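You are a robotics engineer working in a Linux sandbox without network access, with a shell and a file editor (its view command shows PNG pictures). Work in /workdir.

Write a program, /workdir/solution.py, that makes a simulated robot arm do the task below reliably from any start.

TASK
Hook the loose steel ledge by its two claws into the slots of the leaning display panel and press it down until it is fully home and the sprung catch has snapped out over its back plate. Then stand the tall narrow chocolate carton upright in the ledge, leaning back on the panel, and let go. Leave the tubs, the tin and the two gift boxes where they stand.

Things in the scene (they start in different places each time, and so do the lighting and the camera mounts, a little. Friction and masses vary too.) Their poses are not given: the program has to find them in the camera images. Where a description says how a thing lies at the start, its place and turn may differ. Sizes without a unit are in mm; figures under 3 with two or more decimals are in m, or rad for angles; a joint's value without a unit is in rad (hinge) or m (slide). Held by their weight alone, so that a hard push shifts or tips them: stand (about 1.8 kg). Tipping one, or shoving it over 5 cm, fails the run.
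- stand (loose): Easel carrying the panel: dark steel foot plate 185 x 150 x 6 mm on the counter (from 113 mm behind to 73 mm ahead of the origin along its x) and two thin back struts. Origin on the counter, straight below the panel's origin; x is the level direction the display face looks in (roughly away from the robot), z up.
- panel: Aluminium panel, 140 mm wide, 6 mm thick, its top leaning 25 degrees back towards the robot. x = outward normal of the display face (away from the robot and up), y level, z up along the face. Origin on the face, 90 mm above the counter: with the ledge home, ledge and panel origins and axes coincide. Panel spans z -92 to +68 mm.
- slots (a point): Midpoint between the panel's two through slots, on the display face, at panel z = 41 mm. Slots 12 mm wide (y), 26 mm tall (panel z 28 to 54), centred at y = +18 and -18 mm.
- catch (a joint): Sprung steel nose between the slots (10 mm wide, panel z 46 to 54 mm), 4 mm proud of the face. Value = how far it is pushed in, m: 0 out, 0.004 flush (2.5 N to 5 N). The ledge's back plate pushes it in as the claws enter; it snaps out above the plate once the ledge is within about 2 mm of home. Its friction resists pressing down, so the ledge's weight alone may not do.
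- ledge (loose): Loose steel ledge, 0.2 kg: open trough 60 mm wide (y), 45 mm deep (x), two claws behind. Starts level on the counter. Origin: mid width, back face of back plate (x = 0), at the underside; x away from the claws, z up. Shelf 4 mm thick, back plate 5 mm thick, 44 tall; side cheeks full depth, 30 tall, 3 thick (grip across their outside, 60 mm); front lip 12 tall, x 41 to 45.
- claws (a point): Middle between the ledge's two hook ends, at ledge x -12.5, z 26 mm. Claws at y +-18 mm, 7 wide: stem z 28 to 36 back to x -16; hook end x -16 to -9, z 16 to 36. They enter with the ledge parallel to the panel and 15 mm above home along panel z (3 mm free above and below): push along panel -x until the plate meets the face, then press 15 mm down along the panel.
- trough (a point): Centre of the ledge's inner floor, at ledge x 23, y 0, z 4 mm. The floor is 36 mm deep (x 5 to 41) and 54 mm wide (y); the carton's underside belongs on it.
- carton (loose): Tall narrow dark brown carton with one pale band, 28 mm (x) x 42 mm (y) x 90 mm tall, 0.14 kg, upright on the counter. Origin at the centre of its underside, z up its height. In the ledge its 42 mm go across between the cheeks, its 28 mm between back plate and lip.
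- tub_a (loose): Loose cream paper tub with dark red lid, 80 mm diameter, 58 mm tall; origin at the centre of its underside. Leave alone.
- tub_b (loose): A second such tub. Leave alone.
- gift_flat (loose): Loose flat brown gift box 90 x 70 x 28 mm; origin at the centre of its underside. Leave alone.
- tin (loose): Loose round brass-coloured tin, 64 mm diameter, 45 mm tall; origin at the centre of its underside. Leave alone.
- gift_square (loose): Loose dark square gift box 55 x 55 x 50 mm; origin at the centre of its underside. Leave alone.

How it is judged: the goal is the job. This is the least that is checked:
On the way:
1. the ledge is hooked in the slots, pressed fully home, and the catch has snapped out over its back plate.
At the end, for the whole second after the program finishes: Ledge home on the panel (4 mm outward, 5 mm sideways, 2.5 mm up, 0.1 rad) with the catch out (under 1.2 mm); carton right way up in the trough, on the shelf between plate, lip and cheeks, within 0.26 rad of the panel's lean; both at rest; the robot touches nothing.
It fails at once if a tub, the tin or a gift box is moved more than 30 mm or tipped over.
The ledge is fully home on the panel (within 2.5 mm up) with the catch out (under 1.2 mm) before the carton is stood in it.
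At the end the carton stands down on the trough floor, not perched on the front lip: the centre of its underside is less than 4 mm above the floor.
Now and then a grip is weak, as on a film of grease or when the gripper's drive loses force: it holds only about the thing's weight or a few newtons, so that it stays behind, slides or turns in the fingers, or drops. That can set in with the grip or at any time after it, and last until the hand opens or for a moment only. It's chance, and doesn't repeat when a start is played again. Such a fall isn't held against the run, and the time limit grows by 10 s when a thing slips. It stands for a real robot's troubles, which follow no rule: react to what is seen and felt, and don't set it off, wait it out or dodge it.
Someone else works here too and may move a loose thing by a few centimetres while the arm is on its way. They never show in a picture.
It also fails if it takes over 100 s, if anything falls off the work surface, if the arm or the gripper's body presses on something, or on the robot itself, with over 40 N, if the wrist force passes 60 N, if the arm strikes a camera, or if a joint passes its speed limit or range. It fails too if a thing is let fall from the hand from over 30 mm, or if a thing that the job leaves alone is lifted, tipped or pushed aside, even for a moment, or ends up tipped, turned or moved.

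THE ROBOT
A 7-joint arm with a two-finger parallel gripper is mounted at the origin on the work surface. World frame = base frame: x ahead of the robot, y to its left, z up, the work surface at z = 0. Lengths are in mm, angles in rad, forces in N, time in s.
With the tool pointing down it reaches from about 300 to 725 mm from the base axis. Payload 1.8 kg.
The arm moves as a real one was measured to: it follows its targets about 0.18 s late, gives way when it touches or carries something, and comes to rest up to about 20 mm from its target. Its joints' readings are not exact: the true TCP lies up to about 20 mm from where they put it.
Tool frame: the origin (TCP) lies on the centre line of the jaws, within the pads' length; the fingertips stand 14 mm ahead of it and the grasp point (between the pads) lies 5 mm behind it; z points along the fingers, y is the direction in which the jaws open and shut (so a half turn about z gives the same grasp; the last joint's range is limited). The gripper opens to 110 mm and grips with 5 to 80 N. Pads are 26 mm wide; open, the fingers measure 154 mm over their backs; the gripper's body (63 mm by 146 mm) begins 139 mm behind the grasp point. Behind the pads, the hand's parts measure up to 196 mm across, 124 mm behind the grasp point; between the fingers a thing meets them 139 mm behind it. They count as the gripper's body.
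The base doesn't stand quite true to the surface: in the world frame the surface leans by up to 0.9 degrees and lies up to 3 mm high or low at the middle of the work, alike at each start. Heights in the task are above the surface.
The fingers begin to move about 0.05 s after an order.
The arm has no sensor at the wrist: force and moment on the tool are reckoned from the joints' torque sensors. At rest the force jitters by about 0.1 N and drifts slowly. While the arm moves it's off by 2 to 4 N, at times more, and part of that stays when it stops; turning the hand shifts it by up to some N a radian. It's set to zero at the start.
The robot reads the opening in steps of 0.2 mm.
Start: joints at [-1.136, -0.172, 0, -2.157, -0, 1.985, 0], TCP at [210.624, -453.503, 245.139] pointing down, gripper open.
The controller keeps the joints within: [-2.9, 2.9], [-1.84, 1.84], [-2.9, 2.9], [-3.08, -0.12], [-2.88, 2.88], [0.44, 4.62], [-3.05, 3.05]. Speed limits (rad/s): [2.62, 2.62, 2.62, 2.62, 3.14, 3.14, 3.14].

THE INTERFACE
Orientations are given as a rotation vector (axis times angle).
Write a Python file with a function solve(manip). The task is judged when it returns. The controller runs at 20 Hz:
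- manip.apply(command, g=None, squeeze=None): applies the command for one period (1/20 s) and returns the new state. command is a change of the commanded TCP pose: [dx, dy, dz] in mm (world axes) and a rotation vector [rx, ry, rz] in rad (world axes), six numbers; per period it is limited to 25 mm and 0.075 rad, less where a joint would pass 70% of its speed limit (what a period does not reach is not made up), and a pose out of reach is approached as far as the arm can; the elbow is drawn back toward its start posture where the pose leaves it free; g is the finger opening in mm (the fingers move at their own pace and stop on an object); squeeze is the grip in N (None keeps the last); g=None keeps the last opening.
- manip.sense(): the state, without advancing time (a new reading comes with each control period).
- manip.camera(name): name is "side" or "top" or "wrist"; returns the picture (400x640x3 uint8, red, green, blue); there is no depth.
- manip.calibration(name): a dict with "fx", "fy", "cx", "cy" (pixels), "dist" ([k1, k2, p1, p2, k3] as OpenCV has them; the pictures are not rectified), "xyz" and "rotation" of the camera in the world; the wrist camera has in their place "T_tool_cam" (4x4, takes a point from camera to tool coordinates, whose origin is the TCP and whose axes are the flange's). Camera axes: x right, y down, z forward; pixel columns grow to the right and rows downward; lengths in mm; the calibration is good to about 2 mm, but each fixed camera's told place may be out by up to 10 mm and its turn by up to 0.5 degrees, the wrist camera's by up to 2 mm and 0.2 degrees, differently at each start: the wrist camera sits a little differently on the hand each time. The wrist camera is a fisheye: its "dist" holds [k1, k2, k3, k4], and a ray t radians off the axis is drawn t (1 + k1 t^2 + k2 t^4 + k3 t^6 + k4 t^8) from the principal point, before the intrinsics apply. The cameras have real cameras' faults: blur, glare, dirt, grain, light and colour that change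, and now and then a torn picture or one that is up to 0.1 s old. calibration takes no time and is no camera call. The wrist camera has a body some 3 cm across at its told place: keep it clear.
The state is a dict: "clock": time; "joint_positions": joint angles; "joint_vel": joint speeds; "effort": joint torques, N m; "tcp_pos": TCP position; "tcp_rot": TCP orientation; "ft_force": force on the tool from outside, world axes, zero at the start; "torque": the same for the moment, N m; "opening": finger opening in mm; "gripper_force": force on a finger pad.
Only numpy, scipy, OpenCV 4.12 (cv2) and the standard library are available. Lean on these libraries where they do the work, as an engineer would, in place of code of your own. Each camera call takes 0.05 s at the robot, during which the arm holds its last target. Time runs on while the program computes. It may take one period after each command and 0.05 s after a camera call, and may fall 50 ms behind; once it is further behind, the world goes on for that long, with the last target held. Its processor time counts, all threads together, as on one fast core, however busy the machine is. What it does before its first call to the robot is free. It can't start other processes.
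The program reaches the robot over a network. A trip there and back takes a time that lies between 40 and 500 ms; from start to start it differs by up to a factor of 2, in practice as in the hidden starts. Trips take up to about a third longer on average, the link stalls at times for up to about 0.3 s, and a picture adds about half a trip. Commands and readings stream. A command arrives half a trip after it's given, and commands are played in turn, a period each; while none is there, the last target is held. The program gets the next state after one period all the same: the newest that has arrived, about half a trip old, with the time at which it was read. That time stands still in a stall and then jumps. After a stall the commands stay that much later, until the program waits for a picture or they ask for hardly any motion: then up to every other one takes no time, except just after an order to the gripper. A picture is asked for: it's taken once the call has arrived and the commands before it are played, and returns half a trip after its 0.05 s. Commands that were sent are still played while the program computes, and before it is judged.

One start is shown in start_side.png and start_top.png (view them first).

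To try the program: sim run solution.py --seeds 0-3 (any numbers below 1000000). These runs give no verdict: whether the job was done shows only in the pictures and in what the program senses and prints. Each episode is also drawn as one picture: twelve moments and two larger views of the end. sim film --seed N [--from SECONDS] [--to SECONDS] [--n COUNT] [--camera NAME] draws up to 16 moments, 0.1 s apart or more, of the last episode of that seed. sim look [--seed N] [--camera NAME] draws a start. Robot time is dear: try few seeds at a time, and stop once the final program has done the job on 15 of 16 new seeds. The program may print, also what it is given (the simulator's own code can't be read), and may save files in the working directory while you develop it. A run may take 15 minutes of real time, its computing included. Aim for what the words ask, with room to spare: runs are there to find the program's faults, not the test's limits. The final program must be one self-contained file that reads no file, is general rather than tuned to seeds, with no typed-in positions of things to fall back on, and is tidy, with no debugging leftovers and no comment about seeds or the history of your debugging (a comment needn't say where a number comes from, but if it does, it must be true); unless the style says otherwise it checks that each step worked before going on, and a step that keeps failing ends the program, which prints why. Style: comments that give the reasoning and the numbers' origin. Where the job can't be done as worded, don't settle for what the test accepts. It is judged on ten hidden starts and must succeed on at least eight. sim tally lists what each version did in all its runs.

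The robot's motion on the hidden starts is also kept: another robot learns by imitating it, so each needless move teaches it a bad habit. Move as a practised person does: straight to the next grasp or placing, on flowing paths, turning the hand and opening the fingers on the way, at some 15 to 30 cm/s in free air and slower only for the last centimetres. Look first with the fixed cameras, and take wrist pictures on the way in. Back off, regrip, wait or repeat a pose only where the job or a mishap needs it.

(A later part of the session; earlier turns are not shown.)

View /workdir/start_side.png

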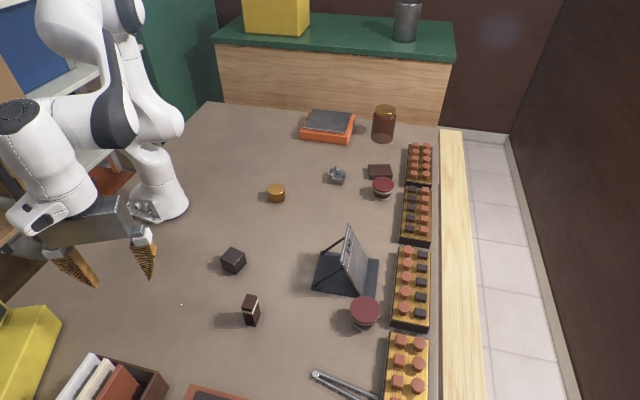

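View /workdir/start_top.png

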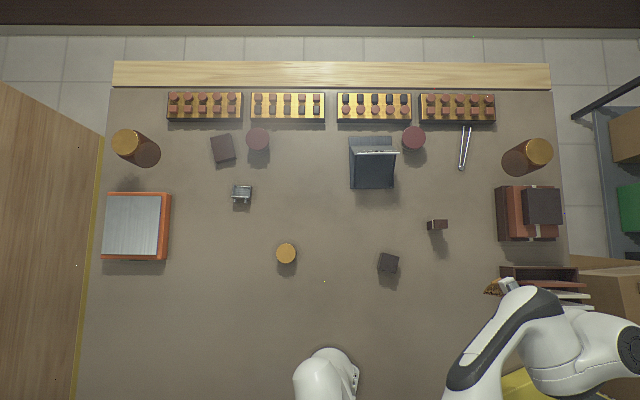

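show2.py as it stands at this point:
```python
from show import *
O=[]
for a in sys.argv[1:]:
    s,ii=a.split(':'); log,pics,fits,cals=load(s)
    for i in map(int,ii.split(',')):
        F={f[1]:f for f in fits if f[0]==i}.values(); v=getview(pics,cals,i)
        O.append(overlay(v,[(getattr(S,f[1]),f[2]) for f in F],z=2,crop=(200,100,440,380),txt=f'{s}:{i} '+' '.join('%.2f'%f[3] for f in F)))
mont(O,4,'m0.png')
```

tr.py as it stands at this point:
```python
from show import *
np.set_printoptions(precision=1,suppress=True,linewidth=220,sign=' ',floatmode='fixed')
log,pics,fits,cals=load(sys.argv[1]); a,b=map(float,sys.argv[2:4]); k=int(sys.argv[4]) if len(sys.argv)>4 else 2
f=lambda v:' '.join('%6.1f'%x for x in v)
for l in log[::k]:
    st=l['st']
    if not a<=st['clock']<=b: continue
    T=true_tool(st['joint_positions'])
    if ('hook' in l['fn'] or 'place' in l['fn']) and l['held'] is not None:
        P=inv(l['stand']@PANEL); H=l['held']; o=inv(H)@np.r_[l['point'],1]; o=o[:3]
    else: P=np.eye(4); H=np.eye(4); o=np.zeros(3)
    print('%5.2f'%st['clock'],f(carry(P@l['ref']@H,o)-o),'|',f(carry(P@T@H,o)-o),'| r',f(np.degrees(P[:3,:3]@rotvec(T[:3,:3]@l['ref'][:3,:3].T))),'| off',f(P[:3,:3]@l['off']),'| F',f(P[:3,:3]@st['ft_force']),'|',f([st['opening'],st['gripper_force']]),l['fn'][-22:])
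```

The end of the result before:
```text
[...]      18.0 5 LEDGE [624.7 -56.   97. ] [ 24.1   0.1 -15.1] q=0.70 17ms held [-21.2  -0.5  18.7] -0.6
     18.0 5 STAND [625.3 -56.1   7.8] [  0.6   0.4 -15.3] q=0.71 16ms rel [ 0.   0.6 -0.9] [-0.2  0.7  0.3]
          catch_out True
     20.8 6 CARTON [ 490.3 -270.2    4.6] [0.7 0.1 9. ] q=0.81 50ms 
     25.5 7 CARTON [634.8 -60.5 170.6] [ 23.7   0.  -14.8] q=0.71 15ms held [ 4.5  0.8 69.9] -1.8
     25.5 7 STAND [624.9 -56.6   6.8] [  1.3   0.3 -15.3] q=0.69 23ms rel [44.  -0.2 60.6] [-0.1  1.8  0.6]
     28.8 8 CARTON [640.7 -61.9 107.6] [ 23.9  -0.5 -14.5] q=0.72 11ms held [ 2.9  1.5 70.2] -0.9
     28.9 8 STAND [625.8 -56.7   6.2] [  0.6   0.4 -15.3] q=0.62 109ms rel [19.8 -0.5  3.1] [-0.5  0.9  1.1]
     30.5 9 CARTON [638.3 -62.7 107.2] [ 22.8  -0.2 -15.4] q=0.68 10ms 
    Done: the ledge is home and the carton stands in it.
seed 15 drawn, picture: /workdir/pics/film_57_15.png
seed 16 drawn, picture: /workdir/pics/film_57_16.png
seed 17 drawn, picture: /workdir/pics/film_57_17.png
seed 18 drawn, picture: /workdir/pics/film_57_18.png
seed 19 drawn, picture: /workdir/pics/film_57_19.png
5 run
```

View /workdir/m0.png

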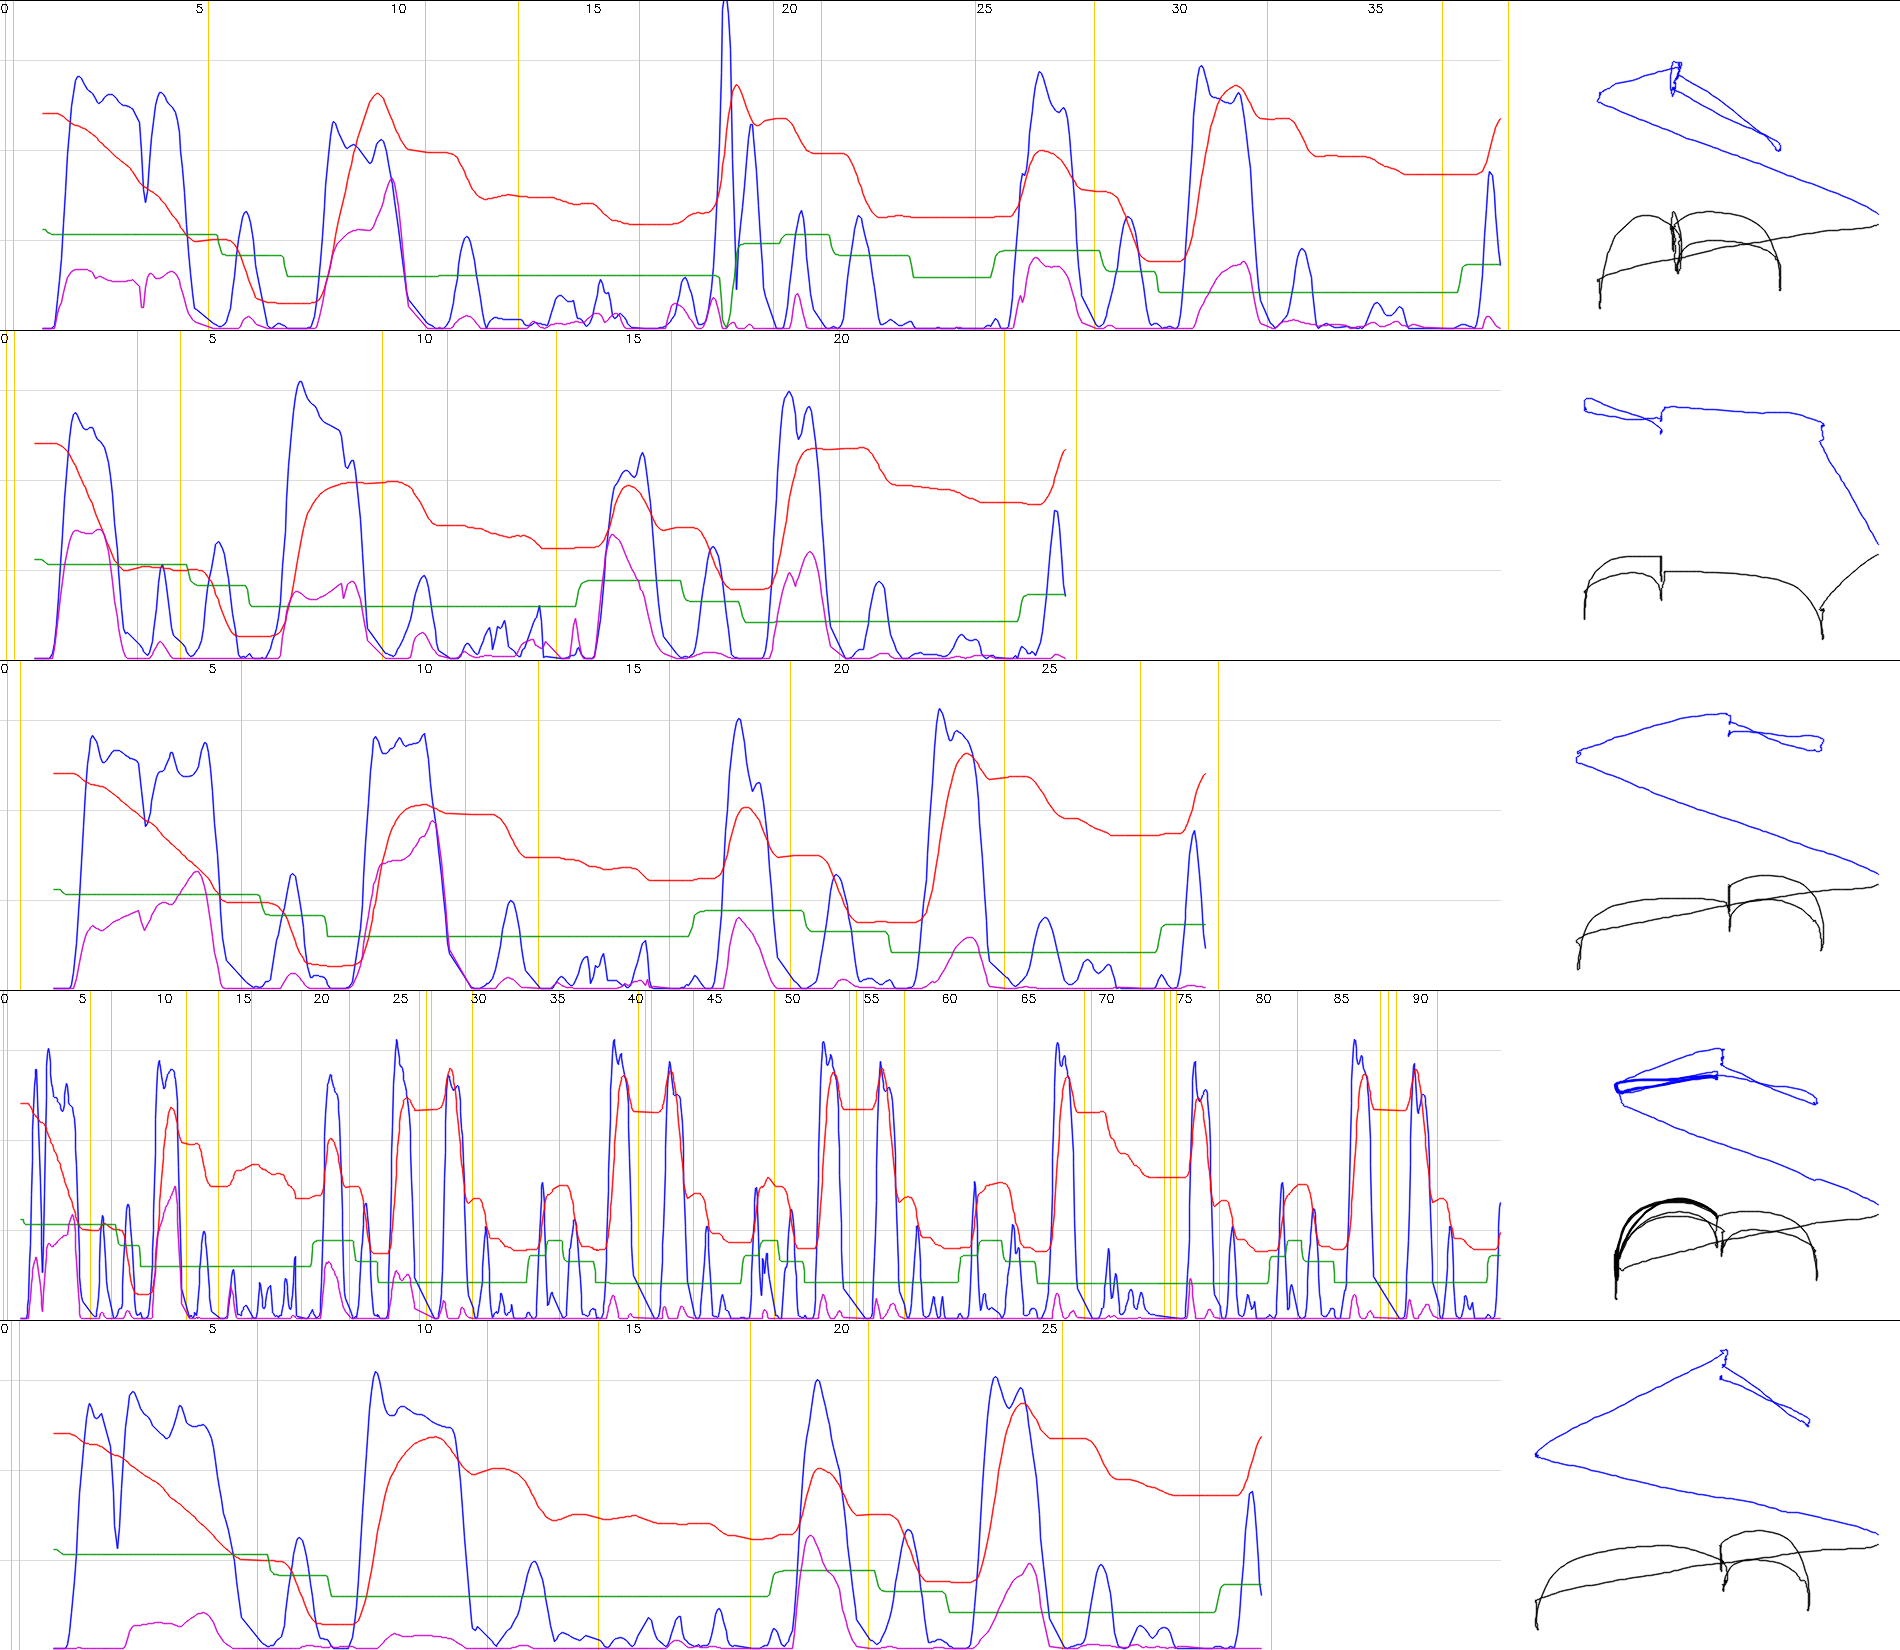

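```bash
cd /workdir && python show2.py 18:3,4,5,6,7,9,14,26 15:5,6,8,12; python tr.py 18 7.2 19.5 5; python tr.py 15 13.3 19 3;  python tr.py 16 10.7 14 2
```

View /workdir/m0.png

```text
 7.28  505.2  210.5  103.4 |  509.3  213.5   99.3 | r    0.6   -0.1    1.1 | off    4.2    1.7   -3.1 | F    0.1   -0.2    2.7 |  105.0    0.0 grasp/move/follow
 7.54  505.3  210.8   91.1 |  509.7  212.7   99.2 | r    0.6   -0.1    1.1 | off    2.5    0.4   -2.0 | F    0.7   -0.6   -0.2 |   83.6    0.0 grasp/move/follow
 7.78  505.5  211.0   63.3 |  510.2  210.3   98.0 | r    0.5    0.0    1.1 | off    1.2   -0.1   -1.9 | F    0.6   -0.1    1.1 |   82.1    0.0 grasp/move/follow
 8.00  505.5  211.1   37.1 |  505.1  209.0   85.3 | r    0.4    0.9    1.1 | off    0.6    0.1   -1.8 | F    0.6    0.9    1.5 |   82.1    0.0 grasp/move/follow
 8.27  505.6  211.1   28.7 |  503.1  209.6   52.9 | r    0.2    1.2    0.9 | off    0.9    0.5   -1.7 | F    1.3    0.5    1.5 |   82.1    0.0 grasp/move/follow
 8.54  505.6  211.1   28.6 |  502.8  210.4   30.1 | r    0.2    1.5    0.8 | off    1.8    1.0   -1.7 | F    1.3   -0.2    2.6 |   82.1    0.0 grasp/settle
 8.78  505.6  211.1   28.6 |  503.3  210.0   27.7 | r   -0.0    1.4    0.8 | off    2.6    1.3   -1.5 | F    2.0   -0.4    0.8 |   82.1    0.0 grasp/close
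 8.98  505.6  211.1   28.6 |  504.2  209.4   27.5 | r   -0.2    1.2    0.9 | off    2.6    1.3   -1.5 | F    2.1   -1.2    0.7 |   57.9   49.9 grasp/close
 9.29 -148.9  229.0  -30.1 | -151.7  227.2  -34.3 | r   -0.3    0.9    1.2 | off    1.8    2.6   -2.1 | F    2.5   -0.3    4.7 |   57.9   49.8 er/bring/travel/follow
 9.54 -132.6  227.3    1.9 | -151.2  227.5  -34.1 | r   -1.2    0.6   -3.3 | off    2.2    3.5   -2.1 | F    1.1   -1.3   -1.9 |   57.9   49.8 er/bring/travel/follow
 9.78 -100.1  216.4   53.4 | -142.3  231.3  -28.4 | r   -3.4    0.1  -16.6 | off    1.8    3.3   -1.8 | F   -0.8    2.2   -2.9 |   57.9   49.8 er/bring/travel/follow
10.04  -60.5  190.9   95.7 | -116.5  230.7   17.8 | r   -4.3    2.1  -23.2 | off    1.3    2.7   -1.4 | F   -0.2   -0.4   -3.5 |   57.9   49.8 er/bring/travel/follow
10.28  -18.2  148.6  115.7 |  -78.4  217.5   72.5 | r   -4.3    3.8  -24.6 | off    0.9    2.0   -1.1 | F   -2.0    0.8   -1.0 |   57.9   49.8 er/bring/travel/follow
10.53   19.8   97.9  112.3 |  -33.9  184.7  105.1 | r   -4.8    5.0  -24.3 | off    0.6    1.4   -0.9 | F   -2.2    1.6   -3.5 |   57.9   49.8 er/bring/travel/follow
10.79   50.0   46.5   91.1 |   11.9  133.8  114.2 | r   -6.9    6.7  -23.3 | off    0.4    0.9   -0.8 | F   -0.4   -1.1   -0.5 |   57.9   49.8 er/bring/travel/follow
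11.04   65.7    8.7   61.5 |   50.4   79.0   98.1 | r   -6.9    6.4  -19.9 | off    0.1    0.5   -0.7 | F    0.8   -1.1   -1.9 |   57.9   49.8 er/bring/travel/follow
11.28   68.0    0.1   52.1 |   72.4   26.0   70.0 | r   -3.4    3.4   -9.3 | off   -0.1    0.2   -0.7 | F    0.7   -2.7   -2.6 |   57.9   49.8 er/bring/travel/follow
11.54   68.0    0.0   52.0 |   71.3   -5.5   48.6 | r   -1.5    1.6   -1.8 | off   -1.2    0.0   -1.0 | F    1.0   -3.9   -2.4 |   57.9   49.8 ook/enter/bring/settle
12.22   63.8    5.7   50.1 |   64.3    6.0   47.8 | r   -1.2    1.5   -0.3 | off   -1.7    0.3   -0.0 | F    1.0   -4.6   -3.9 |   57.9   49.8 hook/enter/move/follow
12.46   57.2    3.5   36.0 |   64.8    5.8   48.4 | r   -1.3    1.5   -0.5 | off   -2.2    0.2    0.9 | F    0.3   -2.0   -1.6 |   57.9   49.8 hook/enter/move/follow
12.73   42.8    0.9   19.9 |   61.4    4.3   45.1 | r   -1.2    1.3   -0.8 | off   -2.7    0.3    1.1 | F    1.4   -3.3   -1.7 |   57.9   49.8 hook/enter/move/follow
12.98   28.0    0.0   15.1 |   46.4    2.0   31.3 | r   -0.7    1.3   -1.1 | off   -2.2    0.4    0.5 | F    2.0   -2.1   -1.3 |   57.9   49.8 hook/enter/move/follow
13.22   26.0    0.0   15.0 |   30.6    0.3   18.8 | r   -0.5    1.7   -0.4 | off   -1.5    0.2   -0.8 | F    1.3   -3.9   -3.1 |   57.9   49.8 hook/enter/settle
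13.48   26.0    0.0   15.0 |   24.0   -0.1   15.5 | r   -0.4    1.8   -0.1 | off   -1.2    0.2   -1.6 | F    0.9   -3.3   -0.8 |   57.9   49.8 hook/enter/settle
14.28   16.9    2.8   -2.2 |   13.7    3.3   -5.1 | r   -0.6    1.0    0.1 | off   -0.3    0.1   -1.9 | F    0.7   -4.0   -2.0 |   57.9   49.8 hook/enter/move/follow
14.53   23.1    0.9    9.6 |   13.8    3.1   -5.1 | r   -1.0   -1.3    0.4 | off    0.4    0.1   -2.3 | F    0.3   -3.6   -3.5 |   57.9   49.8 hook/enter/move/follow
14.78   26.0    0.0   15.0 |   18.7    3.0   -0.9 | r   -0.3   -1.3    0.1 | off    0.8   -0.0   -2.5 | F   -1.3   -2.2   -4.4 |   57.9   49.8 hook/enter/move/follow
15.02   26.0    0.0   15.0 |   28.1    1.8    7.4 | r   -0.1   -0.2   -0.1 | off   -0.1   -0.1   -1.7 | F   -1.7   -3.2   -1.2 |   57.9   49.8 hook/enter/settle
15.28   26.0    0.0   15.0 |   28.8    1.3    8.8 | r   -0.2   -0.0   -0.2 | off   -1.1   -0.4    0.2 | F    0.0   -2.8   -3.7 |   57.9   49.8 hook/enter/settle
15.50   26.0    0.0   15.0 |   28.4    1.3   10.1 | r   -0.2    0.0   -0.2 | off   -2.0   -0.9    2.5 | F   -0.1   -3.7   -2.9 |   57.9   49.8 hook/enter/settle
16.06   25.6   -1.1   15.3 |   29.7   -0.9   16.3 | r   -0.3    0.1   -0.3 | off   -3.0   -1.4    4.2 | F    0.9   -1.2   -2.6 |   57.9   49.8 hook/enter/move/follow
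16.27   22.0    0.0   15.0 |   29.7   -1.0   16.4 | r   -0.2    0.8   -0.8 | off   -3.8   -1.6    3.8 | F    1.7   -1.2   -2.6 |   57.9   49.8 hook/enter/settle
16.56   20.3    0.0   15.0 |   25.4    0.1   15.6 | r   -0.2    1.1   -0.6 | off   -4.7   -2.3    3.3 | F    2.4   -2.5   -3.2 |   57.9   49.8 hook/enter/press
16.80   11.5    0.0   15.0 |   19.3    0.7   15.1 | r   -0.2    1.4   -0.4 | off   -4.7   -3.0    3.1 | F    1.9   -2.6   -2.6 |   57.9   49.8 hook/enter/press
17.06    2.8   -0.0   15.0 |   15.1   -1.1   14.9 | r   -0.3    1.7   -0.5 | off   -4.7   -2.9    3.0 | F    2.6   -2.9   -1.0 |   57.9   49.8 hook/enter/press
17.31   -5.3    0.0   15.0 |    6.2   -1.4   15.2 | r   -0.3    1.9   -0.3 | off   -4.7   -2.2    3.1 | F    0.6   -2.2   -2.1 |   57.9   49.8 hook/enter/press
17.55   -5.9    0.0    6.1 |    5.2   -1.0   15.9 | r   -0.0    1.1   -0.3 | off   -4.7   -1.9    3.0 | F    5.4   -3.0   -3.8 |   57.9   49.8 hook/press
17.77   -4.1    0.0   -8.8 |    4.9   -0.9   16.1 | r    0.1    0.5   -0.0 | off   -4.7   -1.9    3.0 | F    6.5   -3.9   -4.2 |   57.9   49.8 hook/press
18.04   -3.7    0.0  -12.3 |    4.7   -0.9   14.3 | r    0.2    0.0    0.2 | off   -4.6   -1.9    3.0 | F    5.5   -3.4    0.2 |   57.9   49.8 hook/press
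18.30   -2.8    0.0  -20.3 |    4.0   -0.5    4.6 | r    0.4   -0.2    0.5 | off   -4.6   -1.9    3.0 | F    5.5   -1.7    1.7 |   57.9   49.9 hook/press
18.56   -2.0    0.0  -26.2 |    3.7   -0.5   -0.1 | r    0.5   -0.3    0.5 | off   -4.6   -1.9    3.0 | F    5.0   -3.3    2.3 |   57.9   49.9 hook/press
18.81   -1.7    0.0  -28.6 |   -1.4   -0.3   -8.3 | r    0.3    0.3    0.6 | off   -4.6   -1.9    3.0 | F    2.9   -0.6   -0.5 |   57.9   49.8 hook/press
19.48   -3.5    0.9  -22.0 |   -3.8    0.8  -13.1 | r    0.3    0.4    0.7 | off   -4.6   -1.9    3.0 | F    0.1   -0.8   11.0 |   57.9   49.9 ok/release/move/follow
13.33   24.6   -0.2   15.0 |   25.2   -1.7   15.0 | r   -0.6    1.7    0.9 | off   -0.1    0.2    2.0 | F   -2.5   -2.1   -0.7 |   59.6   53.5 hook/enter/move/follow
13.47   22.0    0.0   15.0 |   24.4   -1.8   14.7 | r   -0.6    1.9    1.0 | off   -0.1    0.7    2.1 | F   -2.5    0.3    0.5 |   59.6   53.5 hook/enter/move/follow
13.63   22.0    0.0   15.0 |   23.9   -1.4   14.4 | r   -0.6    1.9    0.9 | off    0.1    1.3    2.2 | F   -2.9   -0.3    1.1 |   59.6   53.5 hook/enter/settle
13.78   21.4   -0.0   15.0 |   23.3   -0.4   14.2 | r   -0.6    1.8    0.7 | off    0.2    1.7    2.5 | F   -2.6   -2.0   -1.0 |   59.6   53.5 hook/enter/press
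13.93   16.7    0.0   15.0 |   23.3    0.4   14.5 | r   -0.6    1.7    0.7 | off    0.2    1.7    2.8 | F   -3.5   -1.1   -0.3 |   59.6   53.5 hook/enter/press
14.07   11.5    0.0   15.0 |   22.9    0.7   14.9 | r   -0.6    1.7    0.7 | off    0.2    1.5    2.9 | F   -3.4   -0.7   -0.5 |   59.6   53.5 hook/enter/press
14.23    7.3    0.0   15.0 |   19.3    0.3   14.8 | r   -0.6    1.6    0.7 | off    0.2    1.3    3.0 | F   -1.8   -0.6    1.4 |   59.6   53.5 hook/enter/press
14.38    2.4   -0.0   15.0 |   14.3   -0.6   14.5 | r   -0.6    1.7    0.7 | off    0.2    1.3    3.1 | F   -0.3   -0.7   -0.2 |   59.6   53.5 hook/enter/press
14.53   -2.8   -0.0   15.0 |    9.0   -1.5   14.5 | r   -0.6    1.7    0.7 | off    0.2    1.6    3.3 | F   -2.5    0.3    1.5 |   59.6   53.5 hook/enter/press
14.68   -8.1   -0.0   15.0 |    4.4   -1.5   14.7 | r   -0.6    1.7    0.6 | off    0.2    2.0    3.4 | F   -2.0   -1.2    1.5 |   59.6   53.5 hook/enter/press
14.83   -7.3    0.0    9.1 |    2.6   -0.5   15.7 | r   -0.5    1.4    0.6 | off    0.2    2.2    3.4 | F    2.7   -1.2   -0.7 |   59.6   54.4 hook/press
14.98   -6.3   -0.0    0.2 |    2.0    0.1   16.4 | r   -0.4    1.1    0.6 | off    0.2    2.2    3.4 | F    1.2   -3.3   -0.9 |   59.6   54.5 hook/press
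15.11   -5.2    0.0   -8.8 |    2.1    0.0   15.9 | r   -0.5    0.7    0.6 | off    0.2    2.2    3.4 | F    0.8   -1.1    0.7 |   59.6   49.6 hook/press
15.28   -4.7   -0.0  -12.7 |    2.7   -0.1   12.4 | r   -0.5    0.2    0.6 | off    0.2    2.2    3.4 | F    0.1   -0.7    2.4 |   59.6   49.6 hook/press
15.42   -4.0   -0.0  -18.7 |    1.1   -0.6    5.8 | r   -0.4    0.2    0.6 | off    0.2    2.2    3.4 | F    3.6   -0.5    2.1 |   59.6   49.5 hook/press
15.58   -3.1   -0.0  -25.5 |    0.6   -1.4   -0.8 | r   -0.2    0.1    0.5 | off    0.2    2.2    3.4 | F    0.5   -2.5    1.4 |   59.6   49.6 hook/press
15.73   -2.8    0.0  -28.6 |    0.4   -1.8   -4.1 | r   -0.4    0.0    0.4 | off    0.2    2.2    3.4 | F   -1.5   -1.2    7.0 |   59.6   50.0 hook/press
15.88   -2.8    0.0  -28.6 |    0.7   -1.8   -6.2 | r   -0.5   -0.2    0.4 | off    0.2    2.2    3.4 | F   -2.8   -0.6   10.4 |   59.8   50.1 hook/press
16.03   -2.8    0.0  -28.6 |    0.7   -1.8   -8.4 | r   -0.6   -0.1    0.5 | off    0.2    2.2    3.4 | F   -1.8   -2.5   10.3 |   59.8   50.2 hook/press
16.18   -2.8    0.0  -28.6 |    0.7   -1.8   -9.0 | r   -0.6   -0.1    0.5 | off    0.2    2.2    3.4 | F   -2.1   -1.9   10.0 |   59.8   50.0 hook/press
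16.58  -42.1    1.8  -67.4 |  -39.3   -0.0  -48.1 | r   -0.6   -0.1    0.5 | off    0.2    2.2    3.4 | F   -2.6   -1.5   10.2 |   59.8   50.0 hook/move/follow
16.76  -37.7    1.6  -65.6 |  -39.3   -0.1  -48.1 | r   -0.6   -0.1    0.5 | off    0.2    2.2    3.4 | F   -2.6   -1.3   10.3 |   59.8   50.1 hook/move/follow
16.91  -28.9    1.3  -62.1 |  -39.2   -0.1  -48.1 | r   -0.6   -0.1    0.5 | off    0.2    2.2    3.4 | F   -3.4   -1.0    9.5 |   59.8   50.1 hook/move/follow
17.04  -18.5    0.9  -57.9 |  -38.9    0.1  -48.1 | r   -0.6   -0.0    0.3 | off    0.2    2.2    3.4 | F   -5.2   -0.8    9.1 |   59.8   49.9 hook/move/follow
17.20   -8.2    0.5  -53.7 |  -37.9    0.5  -48.3 | r   -0.3    0.3   -0.3 | off    0.2    2.2    3.4 | F   -9.0   -1.2    6.9 |   59.6   50.1 hook/move/follow
17.35    0.7    0.1  -50.2 |  -35.3    0.6  -48.4 | r   -0.1    0.9   -0.3 | off    0.2    2.1    3.3 | F   -9.2   -1.7    4.1 |   59.6   50.0 hook/move/follow
17.50    5.0   -0.0  -48.4 |  -28.6    0.6  -47.2 | r   -0.2    1.3   -0.3 | off    0.2    2.1    3.3 | F   -8.5   -0.7    1.9 |   59.6   50.0 hook/move/follow
17.66    5.7   -0.0  -48.1 |  -20.2    0.6  -45.3 | r   -0.2    1.4   -0.3 | off    0.2    2.1    3.3 | F  -10.5   -0.7    0.2 |   59.6   50.0 hook/move/follow
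17.81  598.5   43.5  137.2 |  578.9   49.6  128.7 | r    0.3    1.4   -0.3 | off    0.0    1.9    2.4 | F   -9.4    3.1   -2.0 |   59.6   50.0 wn/bring/travel/follow
17.96  598.4   43.6  148.7 |  579.8   49.3  128.8 | r    0.1    1.0    0.0 | off    1.0    1.0    1.5 | F  -10.0    3.2   -1.7 |   59.6   50.0 wn/bring/travel/follow
18.08  597.8   45.2  175.5 |  580.5   49.1  129.1 | r   -0.3   -1.0    1.8 | off    1.8    0.2    1.4 | F   -9.4    4.0   -1.7 |   59.6   50.0 wn/bring/travel/follow
18.26  595.4   50.7  211.6 |  582.3   48.4  134.5 | r   -1.2   -3.8    4.9 | off    2.1   -0.2    1.5 | F   -7.3    2.1   -5.4 |   59.4   50.0 wn/bring/travel/follow
18.41  590.2   62.8  247.7 |  585.7   47.0  154.0 | r   -2.7   -5.9    7.4 | off    2.1   -0.4    1.4 | F   -3.9   -1.0   -8.5 |   57.5   47.5 wn/bring/travel/follow
18.54  586.5   68.8  258.6 |  593.0   46.1  194.1 | r   -2.8   -5.0    5.5 | off    2.0   -0.4    1.3 | F   -0.9   -0.3   -0.7 |    5.4    0.0 search/travel/follow
18.69  573.3   69.1  253.7 |  593.2   56.7  247.8 | r   -0.3    0.2    0.6 | off    1.7   -0.2    1.1 | F   -3.0   -3.2    3.7 |   18.1    0.0 search/travel/follow
18.86  544.2   69.7  240.9 |  596.0   66.5  271.5 | r    2.5    4.9   -4.1 | off    1.3    0.1    0.7 | F   -0.5   -1.6    5.0 |   82.5    0.0 search/travel/follow
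10.85   24.7    0.2   15.1 |   25.6    0.6   16.7 | r   -0.2    1.8    0.9 | off    0.2    0.9   -1.7 | F    2.7    1.2   -0.0 |   57.9   49.9 hook/enter/move/follow
10.94   22.3    0.0   15.0 |   25.6    0.6   16.7 | r   -0.2    1.8    1.0 | off    0.4    0.8   -2.1 | F    2.5    1.5    0.2 |   57.9   49.9 hook/enter/move/follow
11.05   22.0   -0.0   15.0 |   25.6    0.6   16.7 | r   -0.2    1.8    1.0 | off    0.4    0.7   -2.5 | F    2.2    1.4   -0.1 |   57.9   49.9 hook/enter/settle
11.15   22.0   -0.0   15.0 |   24.9    0.6   16.3 | r   -0.2    1.8    0.9 | off    0.5    0.6   -2.9 | F    3.8    0.8   -1.9 |   57.9   49.9 hook/enter/settle
11.25   21.4   -0.0   15.0 |   23.4    0.6   15.5 | r   -0.3    1.7    0.8 | off    0.5    0.5   -3.2 | F    2.8    0.9   -1.0 |   57.9   49.9 hook/enter/press
11.34   18.5   -0.0   15.0 |   22.2    0.5   15.0 | r   -0.3    1.8    0.8 | off    0.5    0.3   -3.3 | F    3.4    2.3   -1.6 |   57.9   49.9 hook/enter/press
11.45   15.0   -0.0   15.0 |   21.5    0.4   14.6 | r   -0.3    1.8    0.8 | off    0.5    0.2   -3.2 | F    2.7    2.1   -1.5 |   57.9   49.9 hook/enter/press
11.54   11.5   -0.0   15.0 |   20.9    0.4   14.3 | r   -0.3    1.8    0.8 | off    0.5    0.1   -3.1 | F    3.4    1.8    0.1 |   57.9   49.9 hook/enter/press
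11.63    8.0   -0.0   15.0 |   19.4    0.3   13.6 | r   -0.3    1.8    0.8 | off    0.5    0.0   -2.9 | F    2.0    1.2   -1.4 |   57.9   49.9 hook/enter/press
11.75    4.5   -0.0   15.0 |   16.1    0.1   12.2 | r   -0.3    1.9    0.8 | off    0.5   -0.0   -2.5 | F    3.7    0.6   -0.7 |   57.9   49.9 hook/enter/press
11.82    1.0   -0.0   15.0 |   14.3    0.1   11.4 | r   -0.2    1.9    0.8 | off    0.5   -0.0   -2.0 | F    4.7   -1.6    2.1 |   57.9   49.9 hook/enter/press
11.95   -0.3   -0.0   15.0 |   12.1   -0.6   11.8 | r   -0.2    1.8    0.7 | off    0.5   -0.0   -1.4 | F    1.6    0.9   -2.6 |   57.9   49.8 hook/enter/press
12.03   -3.7   -0.0   15.0 |    9.2   -1.0   11.9 | r   -0.2    1.8    0.7 | off    0.5    0.1   -0.9 | F    2.1    1.4    0.9 |   57.9   49.8 hook/enter/press
12.13   -6.6   -0.0   15.0 |    5.0   -1.4   12.2 | r   -0.3    2.0    0.7 | off    0.5    0.4   -0.3 | F    1.4    1.2   -2.3 |   57.9   49.8 hook/enter/press
12.25   -6.2   -0.0   12.0 |    3.1   -1.1   12.9 | r   -0.2    1.8    0.7 | off    0.5    0.5   -0.1 | F    5.0    0.3   -1.5 |   57.9   49.8 hook/press
12.35   -5.5   -0.0    6.1 |    3.3   -0.9   13.8 | r   -0.2    1.6    0.7 | off    0.5    0.5   -0.1 | F    2.4    0.8   -2.8 |   57.9   49.8 hook/press
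12.45   -4.8   -0.0    0.2 |    2.9   -0.7   14.1 | r   -0.1    1.4    0.7 | off    0.5    0.5   -0.1 | F    5.2   -0.2   -1.0 |   57.9   49.8 hook/press
12.55   -4.0   -0.0   -5.8 |    3.2   -0.8   13.8 | r   -0.2    1.1    0.7 | off    0.5    0.5   -0.1 | F    4.7    0.9    0.6 |   57.9   49.9 hook/press
12.59   -3.3   -0.0  -11.7 |    3.7   -0.8   13.6 | r   -0.3    0.9    0.7 | off    0.5    0.5   -0.1 | F    3.8    0.7    0.1 |   57.9   49.9 hook/press
12.75   -3.1   -0.0  -13.3 |    3.6   -1.1   10.1 | r   -0.4    0.5    0.8 | off    0.5    0.5   -0.1 | F    3.4    0.3   -0.0 |   57.9   49.8 hook/press
12.85   -2.5   -0.0  -18.5 |    2.8   -1.3    6.0 | r   -0.4    0.3    0.7 | off    0.5    0.5   -0.1 | F    4.4    1.9    0.9 |   57.9   49.9 hook/press
12.95   -2.1   -0.0  -22.2 |    2.5   -1.8    1.3 | r   -0.3    0.2    0.7 | off    0.5    0.5   -0.1 | F    3.9    1.4   -0.3 |   57.9   49.9 hook/press
13.05   -1.5   -0.0  -27.1 |    1.1   -2.5   -1.2 | r   -0.4    0.3    0.6 | off    0.5    0.5   -0.1 | F   -3.8   -2.8   16.8 |   57.9   50.0 hook/press
13.47   -1.4    0.1  -24.2 |    0.8   -2.5   -1.6 | r   -1.1   -0.5    1.2 | off    0.5    0.5   -0.1 | F   -0.3   -0.3   27.4 |   57.9   50.1 ok/release/move/follow
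13.56   -0.2   -1.4  -11.3 |    0.8   -2.5   -1.6 | r   -1.1   -0.5    1.2 | off    0.5    0.5   -0.1 | F    0.1   -0.8   27.6 |   57.9   50.1 ok/release/move/follow
13.66    0.7   -2.5   -1.6 |    0.9   -2.5   -1.5 | r   -1.1   -0.5    1.2 | off    0.5    0.5   -0.1 | F   -0.8   -0.1   24.1 |   57.9   50.1 ok/release/move/follow
13.76    0.7   -2.5   -1.6 |    0.9   -2.1   -1.0 | r   -0.9   -0.3    0.5 | off    0.5    0.5   -0.1 | F   -2.1   -1.0   11.0 |   57.9   50.0 hook/release
13.87    0.7   -2.5   -1.6 |    1.2   -1.9   -0.4 | r   -0.3    0.2    0.1 | off    0.5    0.5   -0.1 | F    2.5    1.0    0.2 |   69.6    0.0 hook/release
13.97  526.7   95.0  123.0 |  527.4   95.3  124.4 | r    0.1    0.3   -0.1 | off    0.4    0.4    0.1 | F    3.2   -0.9    2.9 |   84.0    0.0 grasp/travel/follow
```

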